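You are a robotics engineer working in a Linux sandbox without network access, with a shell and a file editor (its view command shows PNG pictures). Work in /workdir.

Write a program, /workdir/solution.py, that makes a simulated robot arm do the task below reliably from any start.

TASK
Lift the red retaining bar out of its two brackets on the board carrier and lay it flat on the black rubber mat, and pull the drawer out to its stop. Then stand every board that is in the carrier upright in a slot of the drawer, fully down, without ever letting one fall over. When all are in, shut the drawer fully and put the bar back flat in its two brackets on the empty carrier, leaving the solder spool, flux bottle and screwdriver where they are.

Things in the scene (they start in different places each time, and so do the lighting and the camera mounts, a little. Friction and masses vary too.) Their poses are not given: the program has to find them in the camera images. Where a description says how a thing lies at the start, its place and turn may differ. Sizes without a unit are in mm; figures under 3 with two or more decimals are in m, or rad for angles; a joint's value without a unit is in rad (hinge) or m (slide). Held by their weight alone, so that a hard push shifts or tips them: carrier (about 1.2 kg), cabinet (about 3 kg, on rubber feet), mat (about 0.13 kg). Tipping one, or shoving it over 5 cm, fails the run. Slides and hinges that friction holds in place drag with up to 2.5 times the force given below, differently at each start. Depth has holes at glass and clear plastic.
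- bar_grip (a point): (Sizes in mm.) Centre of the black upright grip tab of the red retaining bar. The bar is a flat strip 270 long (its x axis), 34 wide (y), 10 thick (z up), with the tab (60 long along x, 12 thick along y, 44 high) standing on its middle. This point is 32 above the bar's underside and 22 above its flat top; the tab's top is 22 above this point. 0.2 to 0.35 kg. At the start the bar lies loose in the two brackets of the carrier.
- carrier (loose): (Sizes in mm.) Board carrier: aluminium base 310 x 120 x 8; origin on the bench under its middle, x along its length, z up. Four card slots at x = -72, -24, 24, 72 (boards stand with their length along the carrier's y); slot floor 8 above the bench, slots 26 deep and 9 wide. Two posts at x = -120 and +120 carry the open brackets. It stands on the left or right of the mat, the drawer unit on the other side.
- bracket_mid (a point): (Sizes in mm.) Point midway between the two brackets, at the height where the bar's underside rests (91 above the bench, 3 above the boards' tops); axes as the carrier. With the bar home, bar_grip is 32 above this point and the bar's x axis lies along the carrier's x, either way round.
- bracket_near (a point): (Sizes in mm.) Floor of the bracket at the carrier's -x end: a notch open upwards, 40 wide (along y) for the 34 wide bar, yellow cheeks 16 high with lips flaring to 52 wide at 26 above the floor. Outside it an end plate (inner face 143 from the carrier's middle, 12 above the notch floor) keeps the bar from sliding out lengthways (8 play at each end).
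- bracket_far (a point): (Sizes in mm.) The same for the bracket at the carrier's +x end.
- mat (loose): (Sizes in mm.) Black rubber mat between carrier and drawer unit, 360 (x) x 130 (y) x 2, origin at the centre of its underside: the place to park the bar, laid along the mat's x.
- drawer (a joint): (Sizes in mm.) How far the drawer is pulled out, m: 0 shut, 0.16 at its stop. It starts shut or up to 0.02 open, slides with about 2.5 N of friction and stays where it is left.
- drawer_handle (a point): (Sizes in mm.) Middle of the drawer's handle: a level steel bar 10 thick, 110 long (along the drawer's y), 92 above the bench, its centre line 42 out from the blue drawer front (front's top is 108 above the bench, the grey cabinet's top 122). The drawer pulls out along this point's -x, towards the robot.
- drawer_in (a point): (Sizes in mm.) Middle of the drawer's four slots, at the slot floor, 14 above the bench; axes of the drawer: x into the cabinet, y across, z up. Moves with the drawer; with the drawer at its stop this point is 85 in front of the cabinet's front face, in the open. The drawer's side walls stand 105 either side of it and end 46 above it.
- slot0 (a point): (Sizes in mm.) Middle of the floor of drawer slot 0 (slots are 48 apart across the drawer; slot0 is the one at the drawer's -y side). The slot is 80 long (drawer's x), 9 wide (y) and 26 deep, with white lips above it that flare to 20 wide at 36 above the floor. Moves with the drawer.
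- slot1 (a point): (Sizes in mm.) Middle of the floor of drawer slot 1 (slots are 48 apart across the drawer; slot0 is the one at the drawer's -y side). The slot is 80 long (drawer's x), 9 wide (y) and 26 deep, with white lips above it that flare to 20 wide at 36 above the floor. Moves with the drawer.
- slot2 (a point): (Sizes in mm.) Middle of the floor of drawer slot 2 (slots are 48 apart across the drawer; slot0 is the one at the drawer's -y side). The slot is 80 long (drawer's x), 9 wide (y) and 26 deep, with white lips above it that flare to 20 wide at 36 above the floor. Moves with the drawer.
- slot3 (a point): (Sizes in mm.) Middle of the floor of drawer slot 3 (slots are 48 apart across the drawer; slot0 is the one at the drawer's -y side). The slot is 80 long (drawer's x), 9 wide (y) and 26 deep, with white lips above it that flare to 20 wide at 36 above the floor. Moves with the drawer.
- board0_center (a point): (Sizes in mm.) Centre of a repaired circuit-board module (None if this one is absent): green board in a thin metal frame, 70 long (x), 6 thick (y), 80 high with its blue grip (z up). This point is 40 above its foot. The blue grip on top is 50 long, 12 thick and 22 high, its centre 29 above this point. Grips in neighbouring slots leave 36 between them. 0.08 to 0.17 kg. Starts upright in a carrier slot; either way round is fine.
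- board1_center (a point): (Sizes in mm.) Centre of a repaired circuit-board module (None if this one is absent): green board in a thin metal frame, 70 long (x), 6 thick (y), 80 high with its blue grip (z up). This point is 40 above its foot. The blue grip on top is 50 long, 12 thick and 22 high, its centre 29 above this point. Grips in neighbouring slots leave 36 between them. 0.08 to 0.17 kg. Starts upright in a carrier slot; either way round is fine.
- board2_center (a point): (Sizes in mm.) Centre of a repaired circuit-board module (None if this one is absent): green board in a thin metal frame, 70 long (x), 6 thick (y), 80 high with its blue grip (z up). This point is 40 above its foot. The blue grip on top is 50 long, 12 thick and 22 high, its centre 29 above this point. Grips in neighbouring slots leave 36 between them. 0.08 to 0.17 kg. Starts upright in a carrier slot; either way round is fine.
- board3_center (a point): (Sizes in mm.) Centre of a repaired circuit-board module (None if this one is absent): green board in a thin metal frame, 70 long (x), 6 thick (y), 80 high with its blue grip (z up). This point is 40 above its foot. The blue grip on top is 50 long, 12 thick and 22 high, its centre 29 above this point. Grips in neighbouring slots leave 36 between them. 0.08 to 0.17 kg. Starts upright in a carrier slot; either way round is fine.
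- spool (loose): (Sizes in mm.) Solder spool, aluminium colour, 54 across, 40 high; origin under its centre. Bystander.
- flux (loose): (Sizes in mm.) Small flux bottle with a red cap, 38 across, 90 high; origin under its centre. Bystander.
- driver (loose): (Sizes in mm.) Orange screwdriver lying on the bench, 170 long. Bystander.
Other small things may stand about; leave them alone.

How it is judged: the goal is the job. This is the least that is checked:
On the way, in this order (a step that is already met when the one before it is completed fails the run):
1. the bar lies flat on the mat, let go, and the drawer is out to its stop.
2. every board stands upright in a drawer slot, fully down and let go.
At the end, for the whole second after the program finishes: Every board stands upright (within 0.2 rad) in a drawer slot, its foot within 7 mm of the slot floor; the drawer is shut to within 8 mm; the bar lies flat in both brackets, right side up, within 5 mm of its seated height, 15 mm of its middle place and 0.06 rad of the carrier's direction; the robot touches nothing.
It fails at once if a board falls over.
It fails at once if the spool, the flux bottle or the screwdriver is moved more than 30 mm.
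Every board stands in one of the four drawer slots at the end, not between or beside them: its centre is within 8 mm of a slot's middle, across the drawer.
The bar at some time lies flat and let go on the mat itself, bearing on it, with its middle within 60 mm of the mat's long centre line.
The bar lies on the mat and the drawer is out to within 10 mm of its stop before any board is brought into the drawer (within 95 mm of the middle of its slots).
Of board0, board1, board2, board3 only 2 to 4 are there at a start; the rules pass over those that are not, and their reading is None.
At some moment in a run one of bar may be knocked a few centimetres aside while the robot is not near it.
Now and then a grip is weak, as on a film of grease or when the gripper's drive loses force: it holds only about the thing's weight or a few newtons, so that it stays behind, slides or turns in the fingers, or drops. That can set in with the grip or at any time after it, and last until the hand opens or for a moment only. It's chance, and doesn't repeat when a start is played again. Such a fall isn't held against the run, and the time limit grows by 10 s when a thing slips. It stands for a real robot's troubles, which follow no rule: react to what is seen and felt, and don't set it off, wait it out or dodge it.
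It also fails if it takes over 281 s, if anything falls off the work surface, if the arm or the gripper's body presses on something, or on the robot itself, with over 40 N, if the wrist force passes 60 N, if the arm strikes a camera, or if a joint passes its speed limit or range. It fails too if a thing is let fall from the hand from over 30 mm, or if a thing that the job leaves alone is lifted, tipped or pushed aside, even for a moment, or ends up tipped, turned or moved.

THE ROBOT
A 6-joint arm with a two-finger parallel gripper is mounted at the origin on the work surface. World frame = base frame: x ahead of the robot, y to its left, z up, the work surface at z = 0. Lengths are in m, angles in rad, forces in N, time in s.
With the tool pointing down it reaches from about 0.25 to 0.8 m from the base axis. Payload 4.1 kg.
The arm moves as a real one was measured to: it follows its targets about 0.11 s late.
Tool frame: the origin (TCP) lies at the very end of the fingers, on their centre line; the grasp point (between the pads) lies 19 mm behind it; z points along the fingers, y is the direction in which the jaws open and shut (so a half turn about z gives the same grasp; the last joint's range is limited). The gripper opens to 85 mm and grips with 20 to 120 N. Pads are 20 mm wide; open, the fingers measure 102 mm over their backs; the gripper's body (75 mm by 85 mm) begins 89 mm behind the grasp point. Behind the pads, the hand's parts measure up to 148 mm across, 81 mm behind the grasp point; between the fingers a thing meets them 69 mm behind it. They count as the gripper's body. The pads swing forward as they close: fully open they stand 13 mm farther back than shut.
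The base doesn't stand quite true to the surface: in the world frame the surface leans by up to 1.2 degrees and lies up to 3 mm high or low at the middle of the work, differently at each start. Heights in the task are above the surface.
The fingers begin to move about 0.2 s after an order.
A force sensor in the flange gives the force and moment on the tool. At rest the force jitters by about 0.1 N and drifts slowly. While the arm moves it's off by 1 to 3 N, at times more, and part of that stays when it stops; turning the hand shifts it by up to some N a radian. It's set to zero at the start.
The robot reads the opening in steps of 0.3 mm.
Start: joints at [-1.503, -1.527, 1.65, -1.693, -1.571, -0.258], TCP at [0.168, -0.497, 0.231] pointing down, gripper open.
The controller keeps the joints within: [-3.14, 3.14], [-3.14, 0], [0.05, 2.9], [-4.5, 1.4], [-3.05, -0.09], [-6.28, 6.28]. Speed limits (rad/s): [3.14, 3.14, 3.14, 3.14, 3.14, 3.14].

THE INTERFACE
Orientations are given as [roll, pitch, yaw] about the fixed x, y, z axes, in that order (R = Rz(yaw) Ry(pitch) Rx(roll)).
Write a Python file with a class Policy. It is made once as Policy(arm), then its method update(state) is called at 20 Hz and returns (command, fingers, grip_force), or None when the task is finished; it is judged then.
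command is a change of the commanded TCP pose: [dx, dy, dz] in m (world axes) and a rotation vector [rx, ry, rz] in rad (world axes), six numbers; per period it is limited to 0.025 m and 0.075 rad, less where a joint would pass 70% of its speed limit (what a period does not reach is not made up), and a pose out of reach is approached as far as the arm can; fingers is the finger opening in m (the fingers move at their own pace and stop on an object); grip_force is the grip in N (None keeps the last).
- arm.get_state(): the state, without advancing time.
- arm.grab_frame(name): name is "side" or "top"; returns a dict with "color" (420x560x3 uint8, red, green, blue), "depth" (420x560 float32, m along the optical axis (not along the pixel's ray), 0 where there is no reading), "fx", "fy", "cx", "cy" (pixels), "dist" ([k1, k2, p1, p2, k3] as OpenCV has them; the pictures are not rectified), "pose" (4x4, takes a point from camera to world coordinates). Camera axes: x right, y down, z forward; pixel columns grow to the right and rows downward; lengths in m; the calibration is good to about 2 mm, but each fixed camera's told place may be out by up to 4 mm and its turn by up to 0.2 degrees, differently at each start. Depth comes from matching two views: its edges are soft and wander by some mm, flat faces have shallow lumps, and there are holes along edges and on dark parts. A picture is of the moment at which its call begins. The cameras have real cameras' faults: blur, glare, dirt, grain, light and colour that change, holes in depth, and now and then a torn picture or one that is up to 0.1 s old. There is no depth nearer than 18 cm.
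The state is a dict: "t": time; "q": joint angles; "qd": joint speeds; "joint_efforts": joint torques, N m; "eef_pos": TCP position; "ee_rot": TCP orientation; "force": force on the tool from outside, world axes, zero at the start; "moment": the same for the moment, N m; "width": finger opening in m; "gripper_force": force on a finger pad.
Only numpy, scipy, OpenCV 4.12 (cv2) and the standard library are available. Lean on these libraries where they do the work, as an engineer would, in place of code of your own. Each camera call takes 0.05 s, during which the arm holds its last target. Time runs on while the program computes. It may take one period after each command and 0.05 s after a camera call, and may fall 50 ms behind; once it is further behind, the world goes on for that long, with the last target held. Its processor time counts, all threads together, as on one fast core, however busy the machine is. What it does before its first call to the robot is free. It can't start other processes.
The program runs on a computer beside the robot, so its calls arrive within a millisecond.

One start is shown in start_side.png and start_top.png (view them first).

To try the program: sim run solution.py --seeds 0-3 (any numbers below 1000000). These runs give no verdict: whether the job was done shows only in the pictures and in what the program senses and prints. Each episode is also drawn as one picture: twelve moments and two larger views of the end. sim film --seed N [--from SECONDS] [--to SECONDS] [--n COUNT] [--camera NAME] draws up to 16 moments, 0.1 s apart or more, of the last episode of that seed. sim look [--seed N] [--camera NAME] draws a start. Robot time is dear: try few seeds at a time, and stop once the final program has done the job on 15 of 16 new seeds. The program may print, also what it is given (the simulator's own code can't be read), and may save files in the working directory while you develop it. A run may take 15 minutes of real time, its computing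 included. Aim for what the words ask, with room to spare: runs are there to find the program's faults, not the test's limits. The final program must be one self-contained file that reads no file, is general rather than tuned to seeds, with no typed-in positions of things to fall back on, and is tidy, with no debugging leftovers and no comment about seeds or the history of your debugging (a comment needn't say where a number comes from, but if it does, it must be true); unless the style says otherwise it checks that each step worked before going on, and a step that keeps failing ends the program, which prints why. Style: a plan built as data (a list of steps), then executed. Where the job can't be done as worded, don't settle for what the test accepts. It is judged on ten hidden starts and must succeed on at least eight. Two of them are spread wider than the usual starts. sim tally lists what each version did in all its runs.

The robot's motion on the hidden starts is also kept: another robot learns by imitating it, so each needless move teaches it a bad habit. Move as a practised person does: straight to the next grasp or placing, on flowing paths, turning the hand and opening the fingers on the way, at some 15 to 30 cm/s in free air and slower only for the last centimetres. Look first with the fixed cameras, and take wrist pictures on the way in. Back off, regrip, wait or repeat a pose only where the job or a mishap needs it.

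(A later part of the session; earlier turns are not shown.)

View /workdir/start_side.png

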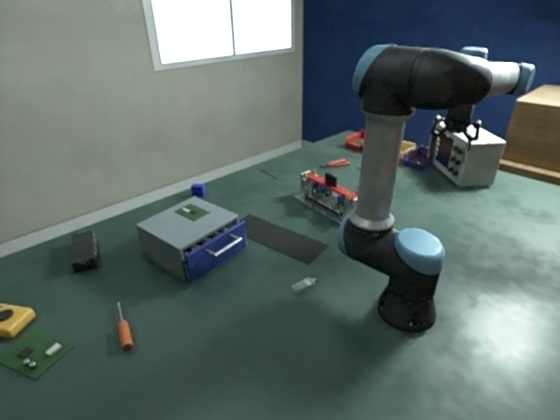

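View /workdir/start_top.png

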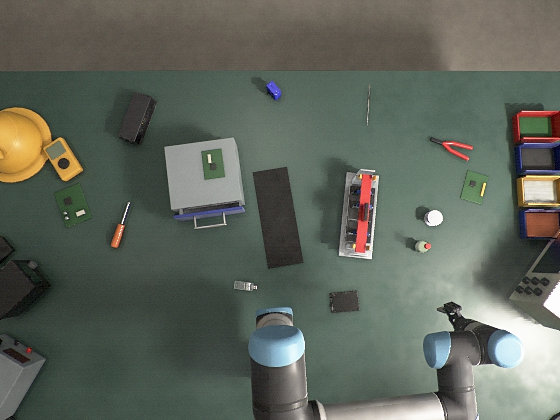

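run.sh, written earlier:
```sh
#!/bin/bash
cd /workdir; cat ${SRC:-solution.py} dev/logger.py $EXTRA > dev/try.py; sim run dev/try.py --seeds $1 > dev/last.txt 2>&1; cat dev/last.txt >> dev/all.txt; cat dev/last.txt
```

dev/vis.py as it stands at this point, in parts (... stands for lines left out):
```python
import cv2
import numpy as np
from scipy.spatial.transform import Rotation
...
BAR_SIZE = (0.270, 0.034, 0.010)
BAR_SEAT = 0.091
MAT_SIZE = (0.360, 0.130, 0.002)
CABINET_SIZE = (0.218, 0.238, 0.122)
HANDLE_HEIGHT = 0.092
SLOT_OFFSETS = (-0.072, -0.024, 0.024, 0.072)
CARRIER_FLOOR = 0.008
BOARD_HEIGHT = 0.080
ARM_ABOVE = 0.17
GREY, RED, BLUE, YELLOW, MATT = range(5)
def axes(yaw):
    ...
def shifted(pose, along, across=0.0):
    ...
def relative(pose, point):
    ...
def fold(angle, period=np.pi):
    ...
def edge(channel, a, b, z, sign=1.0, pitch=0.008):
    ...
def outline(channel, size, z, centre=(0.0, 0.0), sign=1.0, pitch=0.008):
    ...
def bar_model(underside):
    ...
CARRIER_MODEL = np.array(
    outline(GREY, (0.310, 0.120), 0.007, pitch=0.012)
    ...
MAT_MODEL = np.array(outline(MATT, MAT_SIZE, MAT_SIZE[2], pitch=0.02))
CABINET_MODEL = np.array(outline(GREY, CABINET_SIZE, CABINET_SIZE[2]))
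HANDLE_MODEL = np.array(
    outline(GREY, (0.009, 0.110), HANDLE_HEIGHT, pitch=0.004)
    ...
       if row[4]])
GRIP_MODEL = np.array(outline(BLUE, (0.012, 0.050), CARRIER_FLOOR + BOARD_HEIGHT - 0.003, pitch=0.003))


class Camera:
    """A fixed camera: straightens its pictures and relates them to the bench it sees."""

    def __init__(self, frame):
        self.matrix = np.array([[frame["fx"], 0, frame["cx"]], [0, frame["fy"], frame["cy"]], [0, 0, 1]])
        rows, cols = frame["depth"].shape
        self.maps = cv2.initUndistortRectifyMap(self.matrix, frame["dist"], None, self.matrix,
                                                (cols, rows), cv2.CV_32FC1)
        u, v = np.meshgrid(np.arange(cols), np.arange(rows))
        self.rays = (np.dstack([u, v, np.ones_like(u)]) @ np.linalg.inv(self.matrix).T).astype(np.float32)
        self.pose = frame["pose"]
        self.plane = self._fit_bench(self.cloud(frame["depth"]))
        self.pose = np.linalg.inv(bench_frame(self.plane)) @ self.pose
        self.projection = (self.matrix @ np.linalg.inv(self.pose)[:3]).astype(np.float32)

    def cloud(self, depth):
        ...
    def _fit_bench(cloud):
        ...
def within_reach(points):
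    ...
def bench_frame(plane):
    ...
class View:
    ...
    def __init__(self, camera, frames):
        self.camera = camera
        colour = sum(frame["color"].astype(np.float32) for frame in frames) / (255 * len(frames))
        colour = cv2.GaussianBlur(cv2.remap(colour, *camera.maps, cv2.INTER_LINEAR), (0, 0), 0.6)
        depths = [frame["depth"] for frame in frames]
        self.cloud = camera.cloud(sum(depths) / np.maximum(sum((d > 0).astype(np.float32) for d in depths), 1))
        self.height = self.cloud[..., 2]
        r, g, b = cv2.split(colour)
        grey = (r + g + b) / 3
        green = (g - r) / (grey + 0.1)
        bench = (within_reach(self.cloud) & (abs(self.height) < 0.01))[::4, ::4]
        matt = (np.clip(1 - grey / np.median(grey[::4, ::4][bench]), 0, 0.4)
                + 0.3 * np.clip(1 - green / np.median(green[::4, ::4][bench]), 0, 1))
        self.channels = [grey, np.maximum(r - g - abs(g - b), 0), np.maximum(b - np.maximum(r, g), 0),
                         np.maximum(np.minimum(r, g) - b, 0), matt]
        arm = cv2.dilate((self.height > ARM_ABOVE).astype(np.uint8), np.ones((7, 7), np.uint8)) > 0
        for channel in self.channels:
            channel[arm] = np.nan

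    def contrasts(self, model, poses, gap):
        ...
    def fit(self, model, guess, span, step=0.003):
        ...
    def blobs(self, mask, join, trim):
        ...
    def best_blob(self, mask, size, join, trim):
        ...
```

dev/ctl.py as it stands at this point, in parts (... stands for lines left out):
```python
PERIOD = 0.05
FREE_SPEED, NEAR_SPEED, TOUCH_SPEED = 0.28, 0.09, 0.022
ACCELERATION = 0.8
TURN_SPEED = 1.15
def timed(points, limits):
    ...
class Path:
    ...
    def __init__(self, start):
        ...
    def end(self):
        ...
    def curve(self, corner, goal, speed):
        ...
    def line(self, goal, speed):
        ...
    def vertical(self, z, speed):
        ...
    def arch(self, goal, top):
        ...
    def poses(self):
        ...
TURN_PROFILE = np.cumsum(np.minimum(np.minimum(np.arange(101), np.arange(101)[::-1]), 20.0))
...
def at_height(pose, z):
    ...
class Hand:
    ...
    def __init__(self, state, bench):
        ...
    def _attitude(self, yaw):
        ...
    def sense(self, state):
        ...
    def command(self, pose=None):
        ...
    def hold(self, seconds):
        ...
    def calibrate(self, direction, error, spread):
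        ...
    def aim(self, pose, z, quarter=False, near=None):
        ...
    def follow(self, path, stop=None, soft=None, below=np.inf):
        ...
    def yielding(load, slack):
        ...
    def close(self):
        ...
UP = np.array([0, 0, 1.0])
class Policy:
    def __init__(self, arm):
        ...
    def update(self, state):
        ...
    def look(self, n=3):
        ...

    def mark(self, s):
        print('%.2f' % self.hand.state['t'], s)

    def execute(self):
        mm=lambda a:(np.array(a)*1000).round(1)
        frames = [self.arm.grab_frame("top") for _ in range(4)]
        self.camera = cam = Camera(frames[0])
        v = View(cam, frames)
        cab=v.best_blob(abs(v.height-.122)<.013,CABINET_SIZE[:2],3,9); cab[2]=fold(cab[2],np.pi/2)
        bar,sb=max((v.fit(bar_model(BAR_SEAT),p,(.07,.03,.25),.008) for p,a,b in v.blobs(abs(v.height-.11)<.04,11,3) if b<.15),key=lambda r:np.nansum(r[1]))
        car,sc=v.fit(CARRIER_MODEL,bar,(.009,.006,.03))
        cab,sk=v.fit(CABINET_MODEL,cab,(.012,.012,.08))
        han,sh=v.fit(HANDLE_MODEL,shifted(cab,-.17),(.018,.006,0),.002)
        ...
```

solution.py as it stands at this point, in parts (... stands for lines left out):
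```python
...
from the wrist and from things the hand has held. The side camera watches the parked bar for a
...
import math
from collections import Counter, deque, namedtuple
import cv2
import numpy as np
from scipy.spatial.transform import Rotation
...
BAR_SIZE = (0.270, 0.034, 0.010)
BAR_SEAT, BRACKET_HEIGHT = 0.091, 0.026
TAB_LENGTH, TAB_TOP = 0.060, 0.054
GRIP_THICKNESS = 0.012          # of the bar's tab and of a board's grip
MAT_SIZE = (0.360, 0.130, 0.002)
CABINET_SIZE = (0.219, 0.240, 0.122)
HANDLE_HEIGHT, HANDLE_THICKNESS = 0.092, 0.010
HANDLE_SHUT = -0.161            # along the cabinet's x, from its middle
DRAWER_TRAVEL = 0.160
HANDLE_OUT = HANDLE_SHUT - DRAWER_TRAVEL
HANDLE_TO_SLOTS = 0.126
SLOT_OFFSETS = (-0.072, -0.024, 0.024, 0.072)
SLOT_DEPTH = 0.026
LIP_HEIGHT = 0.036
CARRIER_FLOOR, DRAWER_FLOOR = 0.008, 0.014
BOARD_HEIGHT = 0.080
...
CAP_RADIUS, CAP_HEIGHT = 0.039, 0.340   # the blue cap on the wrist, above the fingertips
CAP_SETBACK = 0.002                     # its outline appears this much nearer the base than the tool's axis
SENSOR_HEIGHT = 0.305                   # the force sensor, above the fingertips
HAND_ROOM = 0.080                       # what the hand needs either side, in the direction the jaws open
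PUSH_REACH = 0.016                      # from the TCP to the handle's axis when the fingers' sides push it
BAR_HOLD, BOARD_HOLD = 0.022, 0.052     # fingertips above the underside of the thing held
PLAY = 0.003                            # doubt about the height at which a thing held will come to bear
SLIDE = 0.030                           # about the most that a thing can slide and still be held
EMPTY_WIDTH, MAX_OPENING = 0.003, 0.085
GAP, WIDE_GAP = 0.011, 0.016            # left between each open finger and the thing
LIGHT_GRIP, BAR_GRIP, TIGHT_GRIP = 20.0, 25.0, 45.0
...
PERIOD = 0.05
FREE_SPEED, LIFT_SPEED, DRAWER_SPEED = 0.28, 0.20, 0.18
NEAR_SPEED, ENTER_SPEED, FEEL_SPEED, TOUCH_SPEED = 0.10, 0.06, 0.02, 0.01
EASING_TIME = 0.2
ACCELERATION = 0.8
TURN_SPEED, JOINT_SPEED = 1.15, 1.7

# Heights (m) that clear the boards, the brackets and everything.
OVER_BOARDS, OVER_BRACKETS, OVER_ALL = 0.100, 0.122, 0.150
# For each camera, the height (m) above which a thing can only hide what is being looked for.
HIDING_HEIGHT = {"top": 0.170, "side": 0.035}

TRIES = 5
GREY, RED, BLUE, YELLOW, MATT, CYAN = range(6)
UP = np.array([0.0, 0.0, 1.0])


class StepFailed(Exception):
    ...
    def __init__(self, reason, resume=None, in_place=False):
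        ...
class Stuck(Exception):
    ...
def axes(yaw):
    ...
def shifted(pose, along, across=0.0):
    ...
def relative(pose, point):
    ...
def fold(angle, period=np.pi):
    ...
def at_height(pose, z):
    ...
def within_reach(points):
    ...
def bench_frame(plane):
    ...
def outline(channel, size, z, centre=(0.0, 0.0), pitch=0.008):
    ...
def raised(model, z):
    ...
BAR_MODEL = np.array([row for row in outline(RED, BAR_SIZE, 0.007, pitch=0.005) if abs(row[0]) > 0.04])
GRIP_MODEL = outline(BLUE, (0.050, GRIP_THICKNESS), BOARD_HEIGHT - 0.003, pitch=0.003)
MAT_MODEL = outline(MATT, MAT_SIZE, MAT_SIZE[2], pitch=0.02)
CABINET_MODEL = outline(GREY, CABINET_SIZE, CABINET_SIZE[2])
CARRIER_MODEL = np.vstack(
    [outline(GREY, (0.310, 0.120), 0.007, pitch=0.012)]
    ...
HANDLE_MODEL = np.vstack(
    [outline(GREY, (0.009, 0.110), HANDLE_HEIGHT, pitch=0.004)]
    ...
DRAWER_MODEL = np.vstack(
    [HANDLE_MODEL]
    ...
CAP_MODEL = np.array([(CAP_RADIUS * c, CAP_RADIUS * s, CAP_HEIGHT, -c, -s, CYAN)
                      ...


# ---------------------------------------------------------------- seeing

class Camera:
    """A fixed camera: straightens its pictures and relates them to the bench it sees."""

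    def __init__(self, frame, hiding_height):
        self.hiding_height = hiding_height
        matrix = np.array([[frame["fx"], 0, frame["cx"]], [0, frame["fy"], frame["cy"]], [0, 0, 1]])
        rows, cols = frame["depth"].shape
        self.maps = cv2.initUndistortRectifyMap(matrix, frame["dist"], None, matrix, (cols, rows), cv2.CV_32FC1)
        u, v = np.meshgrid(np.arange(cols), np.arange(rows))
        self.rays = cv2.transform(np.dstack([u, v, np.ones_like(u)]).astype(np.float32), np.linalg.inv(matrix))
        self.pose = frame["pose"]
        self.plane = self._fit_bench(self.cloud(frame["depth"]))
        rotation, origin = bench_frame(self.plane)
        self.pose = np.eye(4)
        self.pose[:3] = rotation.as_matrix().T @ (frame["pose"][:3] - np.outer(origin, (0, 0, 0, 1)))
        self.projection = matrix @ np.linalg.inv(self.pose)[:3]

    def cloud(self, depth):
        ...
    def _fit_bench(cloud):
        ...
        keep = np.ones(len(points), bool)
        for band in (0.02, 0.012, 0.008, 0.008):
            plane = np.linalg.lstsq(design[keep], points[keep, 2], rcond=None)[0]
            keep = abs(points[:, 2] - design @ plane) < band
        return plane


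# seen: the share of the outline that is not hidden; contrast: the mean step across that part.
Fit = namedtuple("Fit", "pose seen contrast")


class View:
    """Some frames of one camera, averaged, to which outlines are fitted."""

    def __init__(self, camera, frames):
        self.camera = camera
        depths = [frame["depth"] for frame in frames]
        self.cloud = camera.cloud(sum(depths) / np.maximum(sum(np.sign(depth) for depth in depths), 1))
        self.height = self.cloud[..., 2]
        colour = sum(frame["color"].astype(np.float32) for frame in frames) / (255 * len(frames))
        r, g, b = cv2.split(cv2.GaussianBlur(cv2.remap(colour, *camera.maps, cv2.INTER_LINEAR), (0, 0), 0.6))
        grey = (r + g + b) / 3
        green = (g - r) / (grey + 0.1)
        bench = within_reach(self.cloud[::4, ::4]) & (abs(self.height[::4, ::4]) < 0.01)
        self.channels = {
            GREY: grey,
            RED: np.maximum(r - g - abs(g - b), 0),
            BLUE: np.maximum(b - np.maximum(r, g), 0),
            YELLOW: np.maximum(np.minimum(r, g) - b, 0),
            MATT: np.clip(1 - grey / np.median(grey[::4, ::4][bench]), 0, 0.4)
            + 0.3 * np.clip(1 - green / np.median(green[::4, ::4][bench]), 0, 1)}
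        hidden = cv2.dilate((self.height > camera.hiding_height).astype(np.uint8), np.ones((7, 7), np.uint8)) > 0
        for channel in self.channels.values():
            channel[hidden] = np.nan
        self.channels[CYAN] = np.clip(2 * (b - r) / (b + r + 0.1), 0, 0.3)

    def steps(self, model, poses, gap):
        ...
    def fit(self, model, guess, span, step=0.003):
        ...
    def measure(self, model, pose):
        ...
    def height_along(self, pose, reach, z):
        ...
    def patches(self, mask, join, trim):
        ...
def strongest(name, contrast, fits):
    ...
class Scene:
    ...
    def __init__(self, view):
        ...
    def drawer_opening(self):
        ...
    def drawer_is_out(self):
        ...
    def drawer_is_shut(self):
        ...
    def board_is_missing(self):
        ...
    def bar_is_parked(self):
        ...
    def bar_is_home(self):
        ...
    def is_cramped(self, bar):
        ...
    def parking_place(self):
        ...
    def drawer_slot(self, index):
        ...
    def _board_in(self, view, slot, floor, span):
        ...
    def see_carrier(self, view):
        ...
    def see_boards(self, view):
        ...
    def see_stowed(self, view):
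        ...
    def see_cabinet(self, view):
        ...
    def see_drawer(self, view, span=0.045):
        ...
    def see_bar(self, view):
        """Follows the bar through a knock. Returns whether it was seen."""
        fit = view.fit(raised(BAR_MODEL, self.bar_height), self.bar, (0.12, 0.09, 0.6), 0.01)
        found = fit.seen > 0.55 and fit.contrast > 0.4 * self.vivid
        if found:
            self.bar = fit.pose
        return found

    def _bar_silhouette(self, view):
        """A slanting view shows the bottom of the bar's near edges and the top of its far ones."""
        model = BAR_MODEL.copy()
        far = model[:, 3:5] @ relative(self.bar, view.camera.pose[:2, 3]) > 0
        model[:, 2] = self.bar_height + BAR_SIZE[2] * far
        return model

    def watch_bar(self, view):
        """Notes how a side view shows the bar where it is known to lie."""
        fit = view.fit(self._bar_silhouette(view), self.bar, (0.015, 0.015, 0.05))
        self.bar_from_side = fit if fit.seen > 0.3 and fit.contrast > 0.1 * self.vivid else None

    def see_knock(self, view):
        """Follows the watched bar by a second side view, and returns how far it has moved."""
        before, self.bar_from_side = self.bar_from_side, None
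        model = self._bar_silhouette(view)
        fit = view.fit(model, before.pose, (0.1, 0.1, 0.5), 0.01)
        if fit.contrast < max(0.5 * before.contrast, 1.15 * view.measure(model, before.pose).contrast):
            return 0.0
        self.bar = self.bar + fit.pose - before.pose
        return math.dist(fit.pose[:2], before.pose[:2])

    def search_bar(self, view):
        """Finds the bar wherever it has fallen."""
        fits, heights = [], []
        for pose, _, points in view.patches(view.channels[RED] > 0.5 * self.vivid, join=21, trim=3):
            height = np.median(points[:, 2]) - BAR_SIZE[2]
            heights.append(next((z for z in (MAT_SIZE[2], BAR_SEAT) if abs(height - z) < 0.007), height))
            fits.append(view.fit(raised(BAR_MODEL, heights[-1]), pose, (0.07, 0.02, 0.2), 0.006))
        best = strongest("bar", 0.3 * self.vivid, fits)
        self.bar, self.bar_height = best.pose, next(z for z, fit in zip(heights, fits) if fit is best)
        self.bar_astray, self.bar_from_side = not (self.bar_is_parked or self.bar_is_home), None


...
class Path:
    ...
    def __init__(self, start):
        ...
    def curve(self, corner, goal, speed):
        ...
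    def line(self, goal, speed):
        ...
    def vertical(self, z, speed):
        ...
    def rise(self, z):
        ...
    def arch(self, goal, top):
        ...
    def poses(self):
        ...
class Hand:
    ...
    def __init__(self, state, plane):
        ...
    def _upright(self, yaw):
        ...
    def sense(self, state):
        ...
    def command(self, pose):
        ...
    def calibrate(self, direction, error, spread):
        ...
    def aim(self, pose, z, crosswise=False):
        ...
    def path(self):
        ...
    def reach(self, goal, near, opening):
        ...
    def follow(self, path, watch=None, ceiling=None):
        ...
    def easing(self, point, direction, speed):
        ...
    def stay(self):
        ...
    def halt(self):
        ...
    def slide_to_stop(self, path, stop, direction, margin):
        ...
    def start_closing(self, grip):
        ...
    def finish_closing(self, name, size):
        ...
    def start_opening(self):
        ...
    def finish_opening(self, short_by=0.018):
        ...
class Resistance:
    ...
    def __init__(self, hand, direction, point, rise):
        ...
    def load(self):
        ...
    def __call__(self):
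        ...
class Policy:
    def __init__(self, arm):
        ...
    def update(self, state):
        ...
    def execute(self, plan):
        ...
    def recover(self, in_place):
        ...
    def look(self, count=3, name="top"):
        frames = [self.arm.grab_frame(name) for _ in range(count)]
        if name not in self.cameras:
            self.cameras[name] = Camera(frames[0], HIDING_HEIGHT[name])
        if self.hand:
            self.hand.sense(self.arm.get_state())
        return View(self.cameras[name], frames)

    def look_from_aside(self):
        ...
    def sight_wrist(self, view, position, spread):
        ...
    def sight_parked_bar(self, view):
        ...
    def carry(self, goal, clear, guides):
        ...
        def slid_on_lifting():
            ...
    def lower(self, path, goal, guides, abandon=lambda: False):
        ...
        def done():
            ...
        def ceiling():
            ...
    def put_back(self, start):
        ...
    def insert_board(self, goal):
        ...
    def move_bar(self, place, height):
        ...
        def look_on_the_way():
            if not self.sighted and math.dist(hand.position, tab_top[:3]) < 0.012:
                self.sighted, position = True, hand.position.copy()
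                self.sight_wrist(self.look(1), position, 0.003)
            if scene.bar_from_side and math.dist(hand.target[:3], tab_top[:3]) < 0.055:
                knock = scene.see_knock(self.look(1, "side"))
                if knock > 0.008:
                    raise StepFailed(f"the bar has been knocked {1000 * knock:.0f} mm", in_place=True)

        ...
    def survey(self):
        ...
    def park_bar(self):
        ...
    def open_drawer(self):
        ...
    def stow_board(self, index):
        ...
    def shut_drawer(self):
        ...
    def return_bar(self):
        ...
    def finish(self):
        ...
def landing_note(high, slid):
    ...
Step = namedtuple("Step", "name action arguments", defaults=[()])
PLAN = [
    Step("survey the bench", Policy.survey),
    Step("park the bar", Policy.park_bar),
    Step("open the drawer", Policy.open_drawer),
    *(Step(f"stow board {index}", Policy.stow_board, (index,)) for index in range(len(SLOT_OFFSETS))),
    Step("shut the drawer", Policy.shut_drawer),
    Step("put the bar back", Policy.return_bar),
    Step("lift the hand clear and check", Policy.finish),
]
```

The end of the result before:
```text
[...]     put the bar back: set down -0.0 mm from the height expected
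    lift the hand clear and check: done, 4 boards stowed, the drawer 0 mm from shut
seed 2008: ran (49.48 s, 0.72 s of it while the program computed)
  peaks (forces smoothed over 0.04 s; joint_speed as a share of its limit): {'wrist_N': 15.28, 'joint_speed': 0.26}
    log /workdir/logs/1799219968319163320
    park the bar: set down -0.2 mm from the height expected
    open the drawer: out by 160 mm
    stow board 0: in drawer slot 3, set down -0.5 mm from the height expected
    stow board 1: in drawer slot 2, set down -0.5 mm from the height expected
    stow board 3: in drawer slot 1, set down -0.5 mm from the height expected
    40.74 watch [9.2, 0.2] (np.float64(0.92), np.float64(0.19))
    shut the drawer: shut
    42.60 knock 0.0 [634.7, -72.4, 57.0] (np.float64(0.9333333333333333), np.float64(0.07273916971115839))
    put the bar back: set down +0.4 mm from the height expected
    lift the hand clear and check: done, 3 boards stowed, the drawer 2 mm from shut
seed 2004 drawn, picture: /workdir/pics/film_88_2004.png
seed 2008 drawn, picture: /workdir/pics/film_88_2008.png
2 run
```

```bash
cd /workdir && cat > dev/inject4.py <<'E'

import pickle as _pk
def _fake(self):
    hand, scene = self.hand, self.scene
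    goal = hand.aim(shifted(scene.handle, -PUSH_REACH - 0.02), HANDLE_HEIGHT + 0.02)
    yield from hand.follow(hand.reach(goal, 0.13, 0.034)); yield from hand.halt()
    ok = scene.see_bar(self.look())
    scene.watch_bar(self.look(1, "side"))
    self.true = scene.bar.copy()
    rng = np.random.default_rng(int(scene.bar[0] * 1e6))
    a = rng.uniform(0, 6.28); d = np.array([0.06 * math.cos(a), 0.035 * math.sin(a), rng.uniform(-.15, .15)])
    _pk.dump((scene.bar, scene.vivid, scene.bar_height), open(self._name + '.bar', 'wb'))
    if scene.bar_from_side:
        scene.bar = scene.bar + d
        scene.bar_from_side = scene.bar_from_side._replace(pose=scene.bar_from_side.pose + d)
    return "faked %s %s" % (ok, (d * 1000).round())
def _back(self):
    if not self.scene.bar_from_side:
        dbg('error', relative(self.true, self.scene.bar), (self.scene.bar[2] - self.true[2]) * 1000)
        if not _os.path.exists('/workdir/dev/full'): return 'stop'
    return (yield from _Inner.return_bar(self))
PLAN[2:] = [Step("fake", _fake), Step("put the bar back", _back)]
E
rm -f dev/full; EXTRA="dev/inject3.py dev/inject4.py" dev/run.sh 2,3,4,6,10,11 | grep -v -E 'none there|printed|survey|drawn'
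```

```text
seed 2: ran (12.1 s, 0.3 s of it while the program computed)
  peaks (forces smoothed over 0.04 s; joint_speed as a share of its limit): {'wrist_N': 16.11, 'joint_speed': 0.24}
    log /workdir/logs/1799220094469928347
    park the bar: set down +0.3 mm from the height expected
    8.88 watch [5.9, 3.7] (np.float64(0.96), np.float64(0.26))
    fake: faked True [  1. -35.  81.]
    10.70 knock 35.77 [522.0, -111.9, 26.4] (np.float64(0.8444444444444444), np.float64(-0.01796603516528481))
    put the bar back: trying again, because the bar has been knocked 36 mm
    10.80 error [-0.8, 0.8] -4.89
    put the bar back: stop
seed 3: ran (12.91 s, 0.41 s of it while the program computed)
  peaks (forces smoothed over 0.04 s; joint_speed as a share of its limit): {'wrist_N': 21.11, 'joint_speed': 0.23}
    log /workdir/logs/1799220094127710327
    park the bar: set down -0.2 mm from the height expected
    10.13 watch [9.6, -5.9] (np.float64(0.69), np.float64(0.25))
    fake: faked True [-44. -24.  56.]
    11.51 knock 48.92 [471.7, 52.8, 47.2] (np.float64(0.5666666666666667), np.float64(-0.010660725481369916))
    put the bar back: trying again, because the bar has been knocked 49 mm
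    11.61 error [-2.9, 3.0] 20.1
    put the bar back: stop
seed 4: ran (13.35 s, 0.4 s of it while the program computed)
  peaks (forces smoothed over 0.04 s; joint_speed as a share of its limit): {'wrist_N': 9.62, 'joint_speed': 0.17}
    log /workdir/logs/1799220094245626721
    park the bar: set down +0.4 mm from the height expected
    9.79 watch [4.7, 4.4] (np.float64(0.91), np.float64(0.25))
    fake: faked True [60.  2. 78.]
    11.95 knock 60.08 [673.6, 0.3, -49.3] (np.float64(0.9), np.float64(0.030300817371886453))
    put the bar back: trying again, because the bar has been knocked 60 mm
    12.05 error [-0.2, 0.6] -6.48
    put the bar back: stop
seed 6: ran (12.98 s, 0.33 s of it while the program computed)
  peaks (forces smoothed over 0.04 s; joint_speed as a share of its limit): {'wrist_N': 9.14, 'joint_speed': 0.17}
    log /workdir/logs/1799220095053717125
    park the bar: set down +0.7 mm from the height expected
    9.31 watch [5.3, 3.2] (np.float64(0.94), np.float64(0.12))
    fake: faked True [ 60.   1. -41.]
    11.58 knock 59.61 [624.8, -75.2, -24.2] (np.float64(0.9), np.float64(0.01625647368254485))
    put the bar back: trying again, because the bar has been knocked 60 mm
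    11.68 error [0.4, 0.8] 0.55
    put the bar back: stop
seed 10: ran (13.06 s, 0.51 s of it while the program computed)
  peaks (forces smoothed over 0.04 s; joint_speed as a share of its limit): {'wrist_N': 12.74, 'joint_speed': 0.18}
    log /workdir/logs/1799220138578505414
    park the bar: set down -0.6 mm from the height expected
    9.86 watch [-0.3, 6.9] (np.float64(0.57), np.float64(0.14))
    fake: faked True [ 50. -19.  15.]
    11.66 knock 48.0 [658.9, 98.6, 13.0] (np.float64(0.6666666666666666), np.float64(-0.002168386181195577))
    put the bar back: trying again, because the bar has been knocked 48 mm
    11.76 error [3.1, -6.9] -64.24
    put the bar back: stop
seed 11: ran (13.12 s, 0.88 s of it while the program computed)
  peaks (forces smoothed over 0.04 s; joint_speed as a share of its limit): {'wrist_N': 14.61, 'joint_speed': 0.2}
    log /workdir/logs/1799220139167233259
    park the bar: set down +0.5 mm from the height expected
    10.01 watch [12.5, 0.0] (np.float64(0.41), np.float64(0.73))
    fake: faked True [ -57.   11. -117.]
    11.72 knock 61.95 [642.7, -16.6, -304.2] (np.float64(0.5111111111111111), np.float64(0.047394907992819084))
    put the bar back: trying again, because the bar has been knocked 62 mm
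    11.82 error [3.9, -1.2] -12.51
    put the bar back: stop
6 run
```

```bash
cd /workdir && cat > dev/t12.py <<'E'
import sys,glob,pickle,os,time; sys.path.insert(0,'/workdir')
import numpy as np, cv2, solution as S
np.set_printoptions(suppress=True,linewidth=200,precision=1,floatmode='fixed')
runs=[]
for p in sorted(glob.glob('logs/*.pkl'))[5:]:
    frs=sorted(glob.glob(p[:-4]+'_*.fr')); L=[x for f in frs for x in pickle.load(open(f,'rb'))]
    sd=[i for i,x in enumerate(L) if x[1]=='side']
    if len(sd)<2: continue
    top=S.Camera(L[0][2],.17); sc=S.Scene(S.View(top,[x[2] for x in L[:5]])); sc.bar,sc.bar_height=sc.mat.copy(),.002
    sc.see_bar(S.View(top,[x[2] for x in L[sd[0]-3:sd[0]]]))
    runs.append((sc,L[sd[0]][2],L[sd[1]][2],top))
pickle.dump(runs,open('dev/side.pkl','wb'))
ims=[]
for sc,f1,f2,top in runs:
    cam=S.Camera(f1,.035); row=[]
    for f in (f1,f2):
        v=S.View(cam,[f]); m=sc._bar_silhouette(v); fit=v.fit(m,sc.bar,(.015,.015,.05))
        u=cam.projection@np.r_[sc.bar[:2],0,1]; c=(u[:2]/u[2]).astype(int); K=4
        im=cv2.remap(f['color'][:,:,::-1].copy(),*cam.maps,1); r=v.channels[S.RED]; r=np.where(np.isnan(r)[...,None],(90,0,0),np.clip(np.nan_to_num(r)/sc.vivid*150,0,255)[...,None]).astype(np.uint8)
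        for a in (im,r):
            a=cv2.resize(a[c[1]-28:c[1]+28,c[0]-45:c[0]+45],None,fx=K,fy=K,interpolation=0)
            P=np.c_[fit.pose[:2]+m[:,:2]@S.axes(fit.pose[2]),m[:,2],np.ones(len(m))]@cam.projection.T
            for x,y in P[:,:2]/P[:,2:]: cv2.circle(a,(int((x-c[0]+45.5)*K),int((y-c[1]+28.5)*K)),0,(0,255,255),-1)
            row.append(a)
    ims.append(np.hstack(row)); print('planes',top.plane*1000,cam.plane*1000,'dz at bar %.1f'%(1000*(cam.plane-top.plane)@np.r_[sc.bar[:2],1]))
cv2.imwrite('dev/o.png',np.vstack(ims))
E
python3 dev/t12.py
```

View /workdir/dev/o.png

```text
planes [-5.9  4.0 11.7] [-6.9  2.1 -0.3] dz at bar -12.8
planes [-12.9   4.5   0.3] [-14.4   4.6   2.9] dz at bar 1.7
planes [ 19.7   3.7 -14.9] [ 20.5   1.4 -12.3] dz at bar 2.8
planes [-13.5  -3.8   7.0] [-12.5  -2.7   7.8] dz at bar 1.5
planes [ 5.8 13.1 -5.6] [ 6.6 13.9 -1.7] dz at bar 4.2
planes [-14.5  -0.4   9.9] [-11.8   1.7  13.1] dz at bar 4.8
planes [-14.4  10.0   8.2] [-16.8   9.4  10.5] dz at bar 0.6
planes [ 5.7 -7.2 -5.5] [ 7.2 -5.7 -5.6] dz at bar 0.8
```

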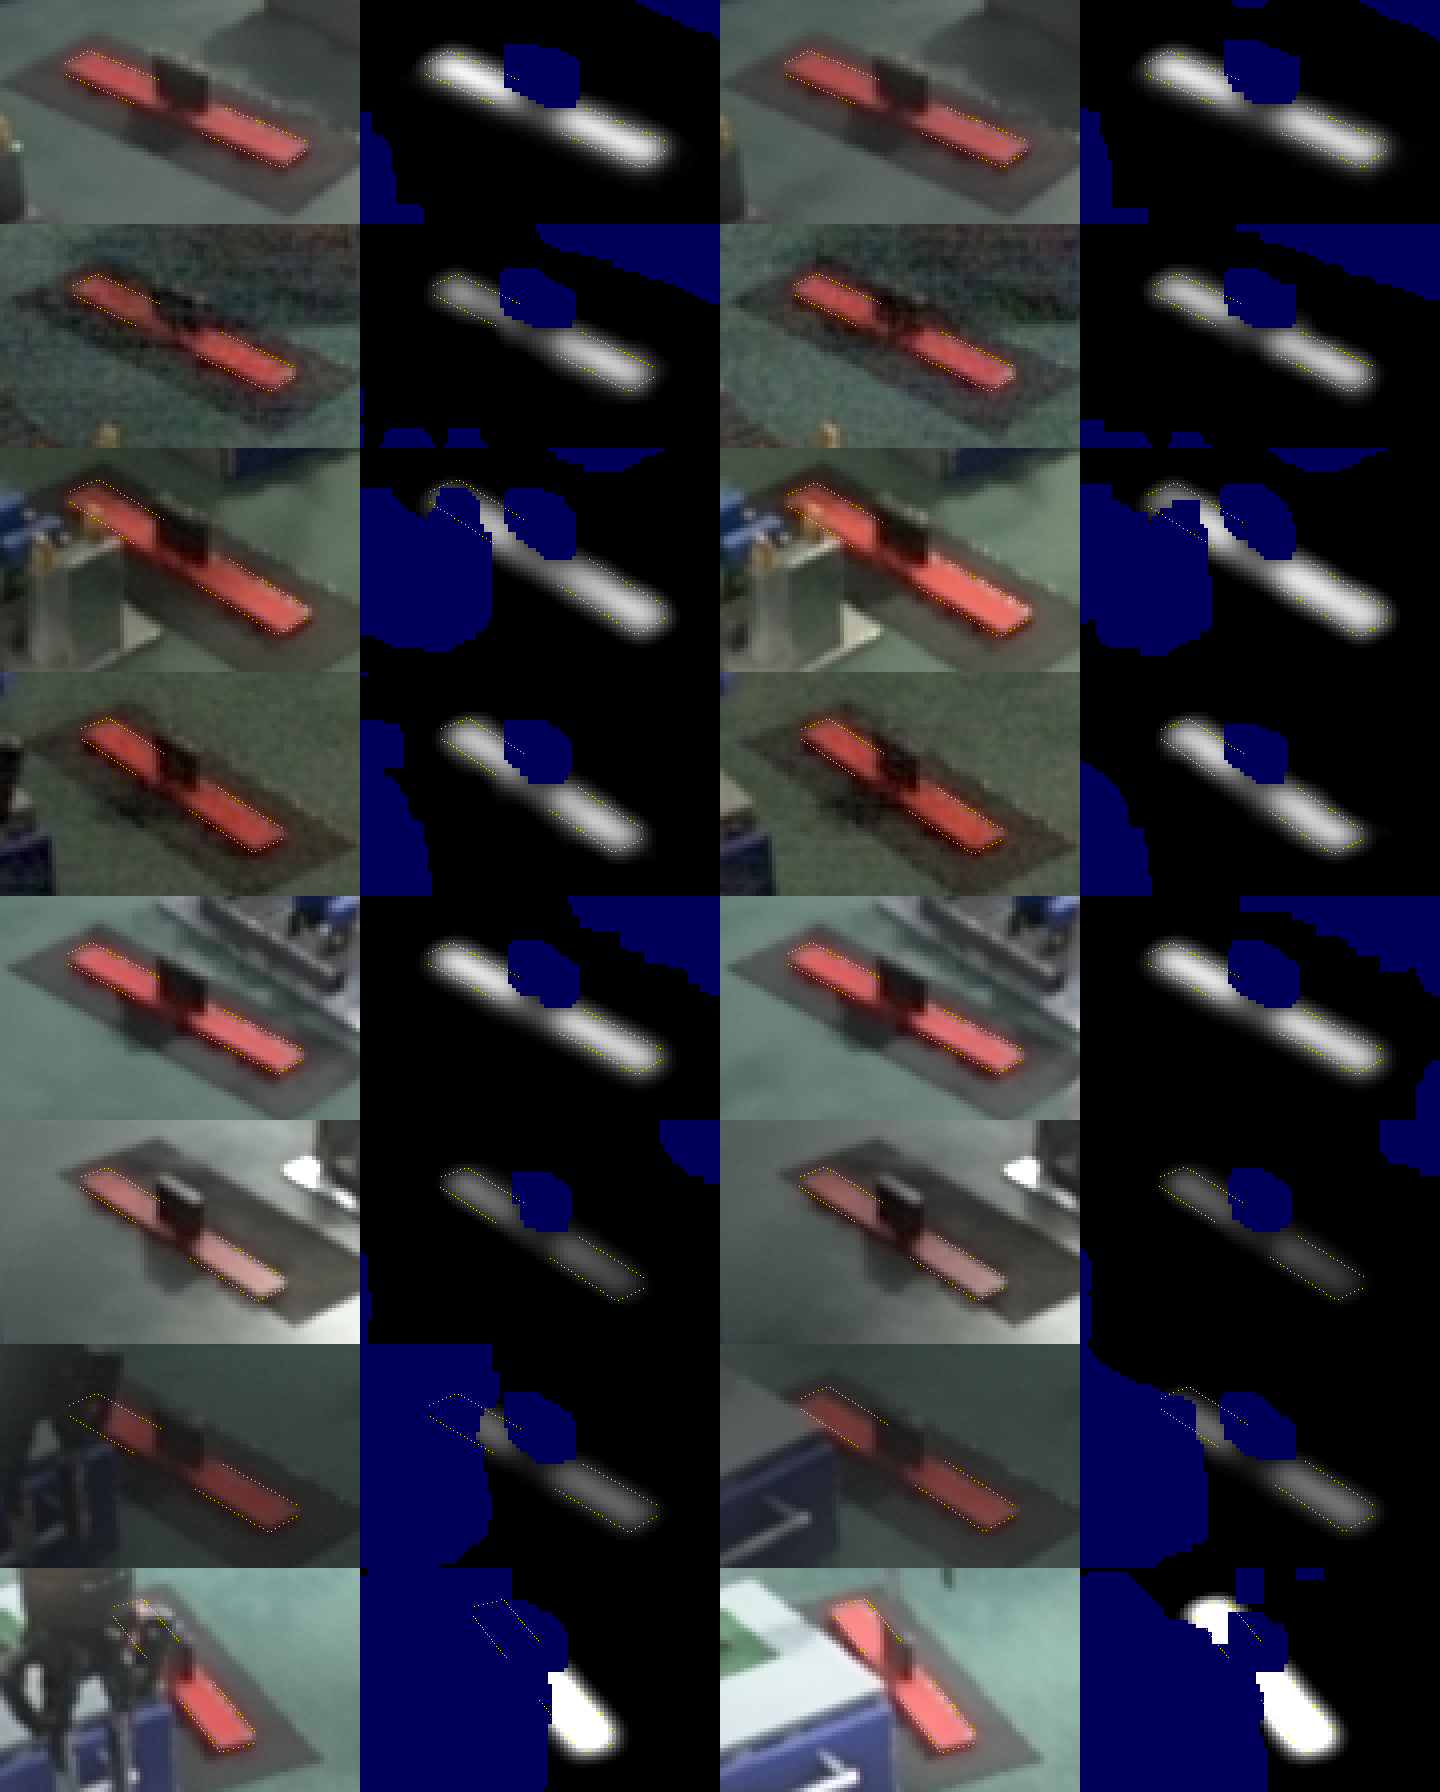

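```bash
cd /workdir && cat > dev/t13.py <<'E'
import sys,pickle,time; sys.path.insert(0,'/workdir')
import numpy as np, solution as S
np.set_printoptions(suppress=True,linewidth=220,precision=1,floatmode='fixed')
runs=pickle.load(open('dev/side.pkl','rb'))
for name,hh,turn in [('sil',.035,.05),('top',.035,.05),('top',.035,0),('mid',.035,0),('top',.06,.05),('top',.06,0),('top',.17,0),('mid',.17,0),('top',.17,.05)]:
    E=[];G=[];O=[];C=[]
    for sc,f1,f2,top in runs:
        cam=S.Camera(f1,hh); v1,v2=S.View(cam,[f1]),S.View(cam,[f2])
        m=sc._bar_silhouette(v1) if name=='sil' else S.raised(S.BAR_MODEL,.005 if name=='top' else .002)
        a=v1.fit(m,sc.bar,(.015,.015,turn)); rng=np.random.default_rng(0); e=[]
        for k in range(8):
            d=rng.uniform(-1,1,3)*(.07,.07,.3); t=time.process_time(); b=v2.fit(m,a.pose+d,(.1,.1,.5),.01); t=time.process_time()-t
            e.append(np.r_[S.relative(a.pose,b.pose)*1000,(b.pose[2]-a.pose[2])*100])
        e=np.array(e); E.append(e[np.argmax(abs(e).sum(1))]); G.append(b.contrast/v2.measure(m,a.pose).contrast); O.append(S.relative(sc.bar,a.pose)*1000); C.append(a.contrast/sc.vivid)
    print(name,hh,turn,'%.0f ms'%(t*1000)); print('  err',*np.array(E)); print('  gate',np.round(G,2).tolist(),'contrast',np.round(np.array(C,float),2).tolist()); print('  off',*np.array(O))
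E
python3 dev/t13.py
```

```text
sil 0.035 0.05 141 ms
  err [ 1.0 -0.1 -1.2] [ 4.7 -0.6 -0.1] [-3.1  3.3  1.9] [-0.7  1.2 -0.7] [-0.5  0.9 -0.8] [ 1.9 -0.2  0.1] [ 3.1 -7.1 -6.4] [ 8.9 -1.3 -1.5]
  gate [1.0, 0.99, 1.03, 1.0, 1.0, 1.0, 0.88, 0.99] contrast [0.28, 0.19, 0.25, 0.25, 0.26, 0.12, 0.14, 0.73]
  off [ 6.1 -4.3] [9.2 0.2] [ 9.6 -5.9] [4.7 4.4] [5.9 3.7] [5.3 3.2] [-0.3  6.9] [12.5  0.0]
top 0.035 0.05 128 ms
  err [-2.6  1.1  1.7] [ 0.9 -1.7  0.2] [3.1 3.1 4.7] [ 1.0 -0.2 -0.5] [-0.8 -0.2  0.7] [5.0 0.5 0.8] [ 2.2 -0.4 -0.9] [10.4  9.9  9.6]
  gate [1.0, 1.0, 1.02, 1.0, 1.0, 0.99, 0.98, 1.17] contrast [0.27, 0.19, 0.25, 0.24, 0.25, 0.12, 0.13, 0.7]
  off [0.5 2.3] [3.6 6.5] [-0.9 -2.0] [-2.9  9.5] [-0.4 10.7] [-1.9  9.5] [-9.6  7.7] [-2.0 -6.9]
top 0.035 0 158 ms
  err [-2.1  1.5  0.8] [ 3.8 -0.5  1.2] [-4.7 -3.4 -4.8] [2.4 0.5 1.0] [3.4 0.7 0.3] [5.0 0.7 0.5] [ 7.5 -1.9 -3.0] [13.7 -1.2 -1.4]
  gate [0.99, 1.01, 1.01, 0.99, 0.99, 1.0, 0.95, 0.98] contrast [0.27, 0.19, 0.25, 0.24, 0.25, 0.12, 0.14, 0.71]
  off [-0.0  1.8] [3.4 6.5] [5.5 2.3] [-4.2  9.0] [-4.2 10.2] [-2.3  8.5] [-10.2   9.0] [0.4 2.5]
mid 0.035 0 142 ms
  err [-2.7  1.2  1.2] [ 1.6 -1.4  0.3] [ 2.0 -4.8 -4.7] [2.2 0.4 1.2] [-5.1  0.1 -0.1] [ 2.0  1.0 -0.7] [ 3.3 -2.2 -2.9] [ 7.7 -1.8 -2.7]
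  gate [0.98, 1.01, 0.95, 0.99, 1.01, 1.01, 0.96, 0.98] contrast [0.27, 0.19, 0.26, 0.24, 0.25, 0.11, 0.14, 0.71]
  off [ 4.4 -1.9] [6.8 3.5] [2.5 0.5] [0.1 6.5] [4.1 6.2] [1.9 5.3] [-6.5  6.5] [5.0 0.7]
top 0.06 0.05 144 ms
  err [-0.5 -0.5 -0.3] [ 2.3 -1.8  0.0] [-3.1  2.1  1.6] [ 0.7 -0.8 -0.9] [ 1.6 -0.4  0.3] [ 3.0 -1.4 -0.3] [4.4 0.5 0.2] [11.7  7.9  8.5]
  gate [1.0, 1.01, 1.02, 1.0, 1.0, 1.0, 1.01, 1.62] contrast [0.28, 0.19, 0.24, 0.25, 0.25, 0.12, 0.13, 0.71]
  off [-1.6  1.3] [2.5 7.0] [ 0.5 -1.1] [-5.3  9.5] [-4.7 10.2] [-2.4  9.5] [-9.6  7.7] [-2.6 -5.7]
top 0.06 0 112 ms
  err [ 0.7 -1.2 -0.8] [ 3.7 -0.7  0.5] [ 0.5  0.5 -2.7] [-0.2  0.1  0.6] [ 1.1 -0.4 -0.8] [ 2.1  0.5 -1.2] [ 2.7 -0.6 -2.1] [ 1.3 -1.9 -1.5]
  gate [1.0, 1.0, 1.01, 1.0, 1.0, 1.0, 0.98, 0.96] contrast [0.28, 0.19, 0.25, 0.25, 0.25, 0.12, 0.14, 0.73]
  off [-1.8  2.3] [1.6 6.0] [0.6 1.7] [-4.8  9.0] [-4.2 10.2] [-2.3  8.5] [-8.0  8.8] [3.5 3.0]
top 0.17 0 116 ms
  err [ 0.7 -1.2 -0.8] [ 3.7 -0.7  0.5] [-0.7  0.8 -1.3] [-0.2  0.1  0.6] [ 1.1 -0.4 -0.8] [ 2.1  0.5 -1.2] [ 5.4 -0.1 -0.9] [-2.1  1.6  0.2]
  gate [1.0, 1.0, 1.01, 1.0, 1.0, 1.0, 1.02, 1.01] contrast [0.28, 0.19, 0.24, 0.25, 0.25, 0.12, 0.13, 0.77]
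  off [-1.8  2.3] [1.6 6.0] [-0.6  1.8] [-4.8  9.0] [-4.2 10.2] [-2.3  8.5] [-12.8  10.3] [6.6 4.8]
mid 0.17 0 81 ms
  err [ 0.9 -0.9 -0.5] [ 2.7 -1.7  0.4] [ 1.2  0.6 -2.4] [ 0.3  0.3 -0.3] [-1.9  0.3 -0.6] [ 3.2  0.3 -1.0] [ 4.9  0.1 -0.5] [-0.9  1.7 -0.3]
  gate [1.0, 1.0, 1.01, 1.0, 1.0, 1.01, 1.01, 1.01] contrast [0.28, 0.19, 0.24, 0.24, 0.25, 0.12, 0.14, 0.77]
  off [ 1.6 -1.8] [5.5 3.0] [ 2.5 -1.2] [-1.0  6.0] [0.5 6.2] [0.5 5.5] [-8.6  7.3] [10.9  3.0]
top 0.17 0.05 94 ms
  err [-0.5 -0.5 -0.3] [ 2.3 -1.8  0.0] [-0.3  0.6 -0.9] [ 0.7 -0.8 -0.9] [ 1.6 -0.4  0.3] [ 3.0 -1.4 -0.3] [ 5.5  0.3 -0.7] [-2.2  2.8  1.8]
  gate [1.0, 1.01, 1.0, 1.0, 1.0, 1.0, 1.02, 1.04] contrast [0.28, 0.19, 0.24, 0.25, 0.25, 0.12, 0.14, 0.77]
  off [-1.6  1.3] [2.5 7.0] [-0.6  1.7] [-5.3  9.5] [-4.7 10.2] [-2.4  9.5] [-12.6  10.3] [7.5 3.4]
```

```bash
cd /workdir && python3 - <<'E'
import re
s=open('solution.py').read()
def rep(a,b):
    global s
    assert s.count(a)==1,a
    s=s.replace(a,b)
rep('''# Heights (m) that clear the boards, the brackets and everything.
OVER_BOARDS, OVER_BRACKETS, OVER_ALL = 0.100, 0.122, 0.150
# For each camera, the height (m) above which a thing can only hide what is being looked for.
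HIDING_HEIGHT = {"top": 0.170, "side": 0.035}
''','''# Heights (m) that clear the boards, the brackets and everything; what is above the last is the arm.
OVER_BOARDS, OVER_BRACKETS, OVER_ALL, ARM_ABOVE = 0.100, 0.122, 0.150, 0.170
''')
rep('''    def __init__(self, frame, hiding_height):
        self.hiding_height = hiding_height
''','''    def __init__(self, frame):
''')
rep('''        hidden = cv2.dilate((self.height > camera.hiding_height).astype(np.uint8), np.ones((7, 7), np.uint8)) > 0
        for channel in self.channels.values():
            channel[hidden] = np.nan
''','''        arm = cv2.dilate((self.height > ARM_ABOVE).astype(np.uint8), np.ones((7, 7), np.uint8)) > 0
        for channel in self.channels.values():
            channel[arm] = np.nan
''')
rep('''that is not hidden;''','''that the arm does not hide;''')
rep('Camera(frames[0], HIDING_HEIGHT[name])','Camera(frames[0])')
a=s.index('    def _bar_silhouette'); b=s.index('    def search_bar')
s=s[:a]+'''    def watch_bar(self, view):
        """Notes how a side view shows the bar where it is known to lie."""
        fit = view.fit(raised(BAR_MODEL, self.bar_height), self.bar, (0.015, 0.015, 0), 0.005)
        self.bar_from_side = fit if fit.seen > 0.3 and fit.contrast > 0.04 * self.vivid else None

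    def see_knock(self, view):
        """Follows the watched bar by a second side view, and returns how far it has moved."""
        before, self.bar_from_side = self.bar_from_side, None
        model = raised(BAR_MODEL, self.bar_height)
        fit = view.fit(model, before.pose, (0.09, 0.09, 0.3), 0.015)
        if fit.contrast < max(0.5 * before.contrast, 1.15 * view.measure(model, before.pose).contrast):
            return 0.0
        self.bar = self.bar + fit.pose - before.pose
        return math.dist(fit.pose[:2], before.pose[:2])

'''+s[b:]
rep('''                if knock > 0.008:
''','''                if knock:
''')
rep('''and returns how far it has moved."""''','''and returns how far it has moved, if it clearly has."""''')
open('solution.py','w').write(s)
E
cat > dev/t14.py <<'E'
import sys,pickle,time,copy; sys.path.insert(0,'/workdir')
import numpy as np, solution as S
np.set_printoptions(suppress=True,linewidth=220,precision=1,floatmode='fixed')
for sc,f1,f2,top in pickle.load(open('dev/side.pkl','rb')):
    t0=time.process_time(); cam=S.Camera(f1); v1=S.View(cam,[f1]); sc.watch_bar(v1); t1=time.process_time(); v2=S.View(cam,[f2])
    s=copy.copy(sc); k0=s.see_knock(v2); t2=time.process_time()
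    rng=np.random.default_rng(0); e=[]; miss=0
    for k in range(60):
        a=rng.uniform(0,6.28); r=rng.uniform(.03,.095); d=np.array([r*np.cos(a),r*np.sin(a),rng.uniform(-.35,.35)*(k%2)])
        s=copy.copy(sc); s.bar=sc.bar+d; s.bar_from_side=sc.bar_from_side._replace(pose=sc.bar_from_side.pose+d)
        if s.see_knock(v2): e.append(np.r_[S.relative(sc.bar,s.bar)*1000,(s.bar[2]-sc.bar[2])*100])
        else: miss+=1
    print('false',k0,'missed',miss,'worst',abs(np.array(e)).max(0),'median',np.median(np.abs(e),0),'c %.2f'%(sc.bar_from_side.contrast/sc.vivid),'ms %.0f %.0f'%((t1-t0)*1000,(t2-t1)*1000))
E
python3 dev/t14.py; diff dev/v15.py solution.py
```

```text
false 0.0 missed 0 worst [1.1 1.6 1.3] median [0.4 0.7 0.7] c 0.28 ms 52 32
false 0.0 missed 0 worst [3.0 1.7 0.8] median [1.4 0.9 0.3] c 0.19 ms 36 26
false 0.0 missed 0 worst [2.0 0.7 2.5] median [0.7 0.3 1.6] c 0.24 ms 31 27
false 0.0 missed 0 worst [1.6 0.9 0.8] median [0.6 0.2 0.3] c 0.24 ms 31 26
false 0.0 missed 0 worst [2.1 0.9 1.4] median [0.3 0.2 0.7] c 0.25 ms 24 23
false 0.0 missed 0 worst [4.2 1.3 1.6] median [1.4 0.6 1.1] c 0.12 ms 35 31
false 0.0 missed 0 worst [5.1 0.5 1.4] median [4.1 0.2 0.7] c 0.14 ms 28 25
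false 0.0 missed 0 worst [2.5 1.8 0.6] median [0.4 1.3 0.2] c 0.77 ms 34 33
5c5,6
< from the wrist and from things the hand has held. The job itself is the list PLAN at the end.
---
> from the wrist and from things the hand has held. The side camera watches the parked bar for a
> knock while the arm hides it from above. The job itself is the list PLAN at the end.
66,67c67,68
<     resume names the step to go back to, if it is not the same one. in_place says that the thing
<     is still where it was, under the hand, so that there is no need to look for it.
---
>     resume names the step to go back to, if it is not the same one. in_place says that the
>     thing's place is known, so that there is no need to look for it.
293a295
>         self.bar_from_side = None       # its fit in a side view, while that is being watched
400a403,417
>     def watch_bar(self, view):
>         """Notes how a side view shows the bar where it is known to lie."""
>         fit = view.fit(raised(BAR_MODEL, self.bar_height), self.bar, (0.015, 0.015, 0), 0.005)
>         self.bar_from_side = fit if fit.seen > 0.3 and fit.contrast > 0.04 * self.vivid else None
> 
>     def see_knock(self, view):
>         """Follows the watched bar by a second side view, and returns how far it has moved, if it clearly has."""
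>         before, self.bar_from_side = self.bar_from_side, None
>         model = raised(BAR_MODEL, self.bar_height)
>         fit = view.fit(model, before.pose, (0.09, 0.09, 0.3), 0.015)
>         if fit.contrast < max(0.5 * before.contrast, 1.15 * view.measure(model, before.pose).contrast):
>             return 0.0
>         self.bar = self.bar + fit.pose - before.pose
>         return math.dist(fit.pose[:2], before.pose[:2])
> 
410c427
<         self.bar_astray = not (self.bar_is_parked or self.bar_is_home)
---
>         self.bar_astray, self.bar_from_side = not (self.bar_is_parked or self.bar_is_home), None
552c569
<         ceiling gives a further limit on the speed. Both are called each period.
---
>         ceiling gives a further limit on the speed, for a move that feels its way. Both are called each period.
556c573
<         while progress < last + (3 if watch else 0):
---
>         while progress < last + (3 if ceiling else 0):
655c672,673
<         self.camera = self.scene = self.hand = None
---
>         self.cameras = {}
>         self.scene = self.hand = None
693,695c711,714
<     def look(self, count=3):
<         frames = [self.arm.grab_frame("top") for _ in range(count)]
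<         self.camera = self.camera or Camera(frames[0])
---
>     def look(self, count=3, name="top"):
>         frames = [self.arm.grab_frame(name) for _ in range(count)]
>         if name not in self.cameras:
>             self.cameras[name] = Camera(frames[0])
698c717
<         return View(self.camera, frames)
---
>         return View(self.cameras[name], frames)
816c835
<         def sight_on_the_way():
---
>         def look_on_the_way():
819a839,842
>             if scene.bar_from_side and math.dist(hand.target[:3], tab_top[:3]) < 0.055:
>                 knock = scene.see_knock(self.look(1, "side"))
>                 if knock:
>                     raise StepFailed(f"the bar has been knocked {1000 * knock:.0f} mm", in_place=True)
821,822c844
<         path = hand.reach(goal, tab_top[2] + 0.025, size + 2 * WIDE_GAP)
<         yield from hand.follow(path, None if self.sighted else sight_on_the_way)
---
>         yield from hand.follow(hand.reach(goal, tab_top[2] + 0.025, size + 2 * WIDE_GAP), look_on_the_way)
837c859
<         plane = self.camera.plane.copy()
---
>         plane = self.cameras["top"].plane.copy()
935a958
>         scene.watch_bar(self.look(1, "side"))
```

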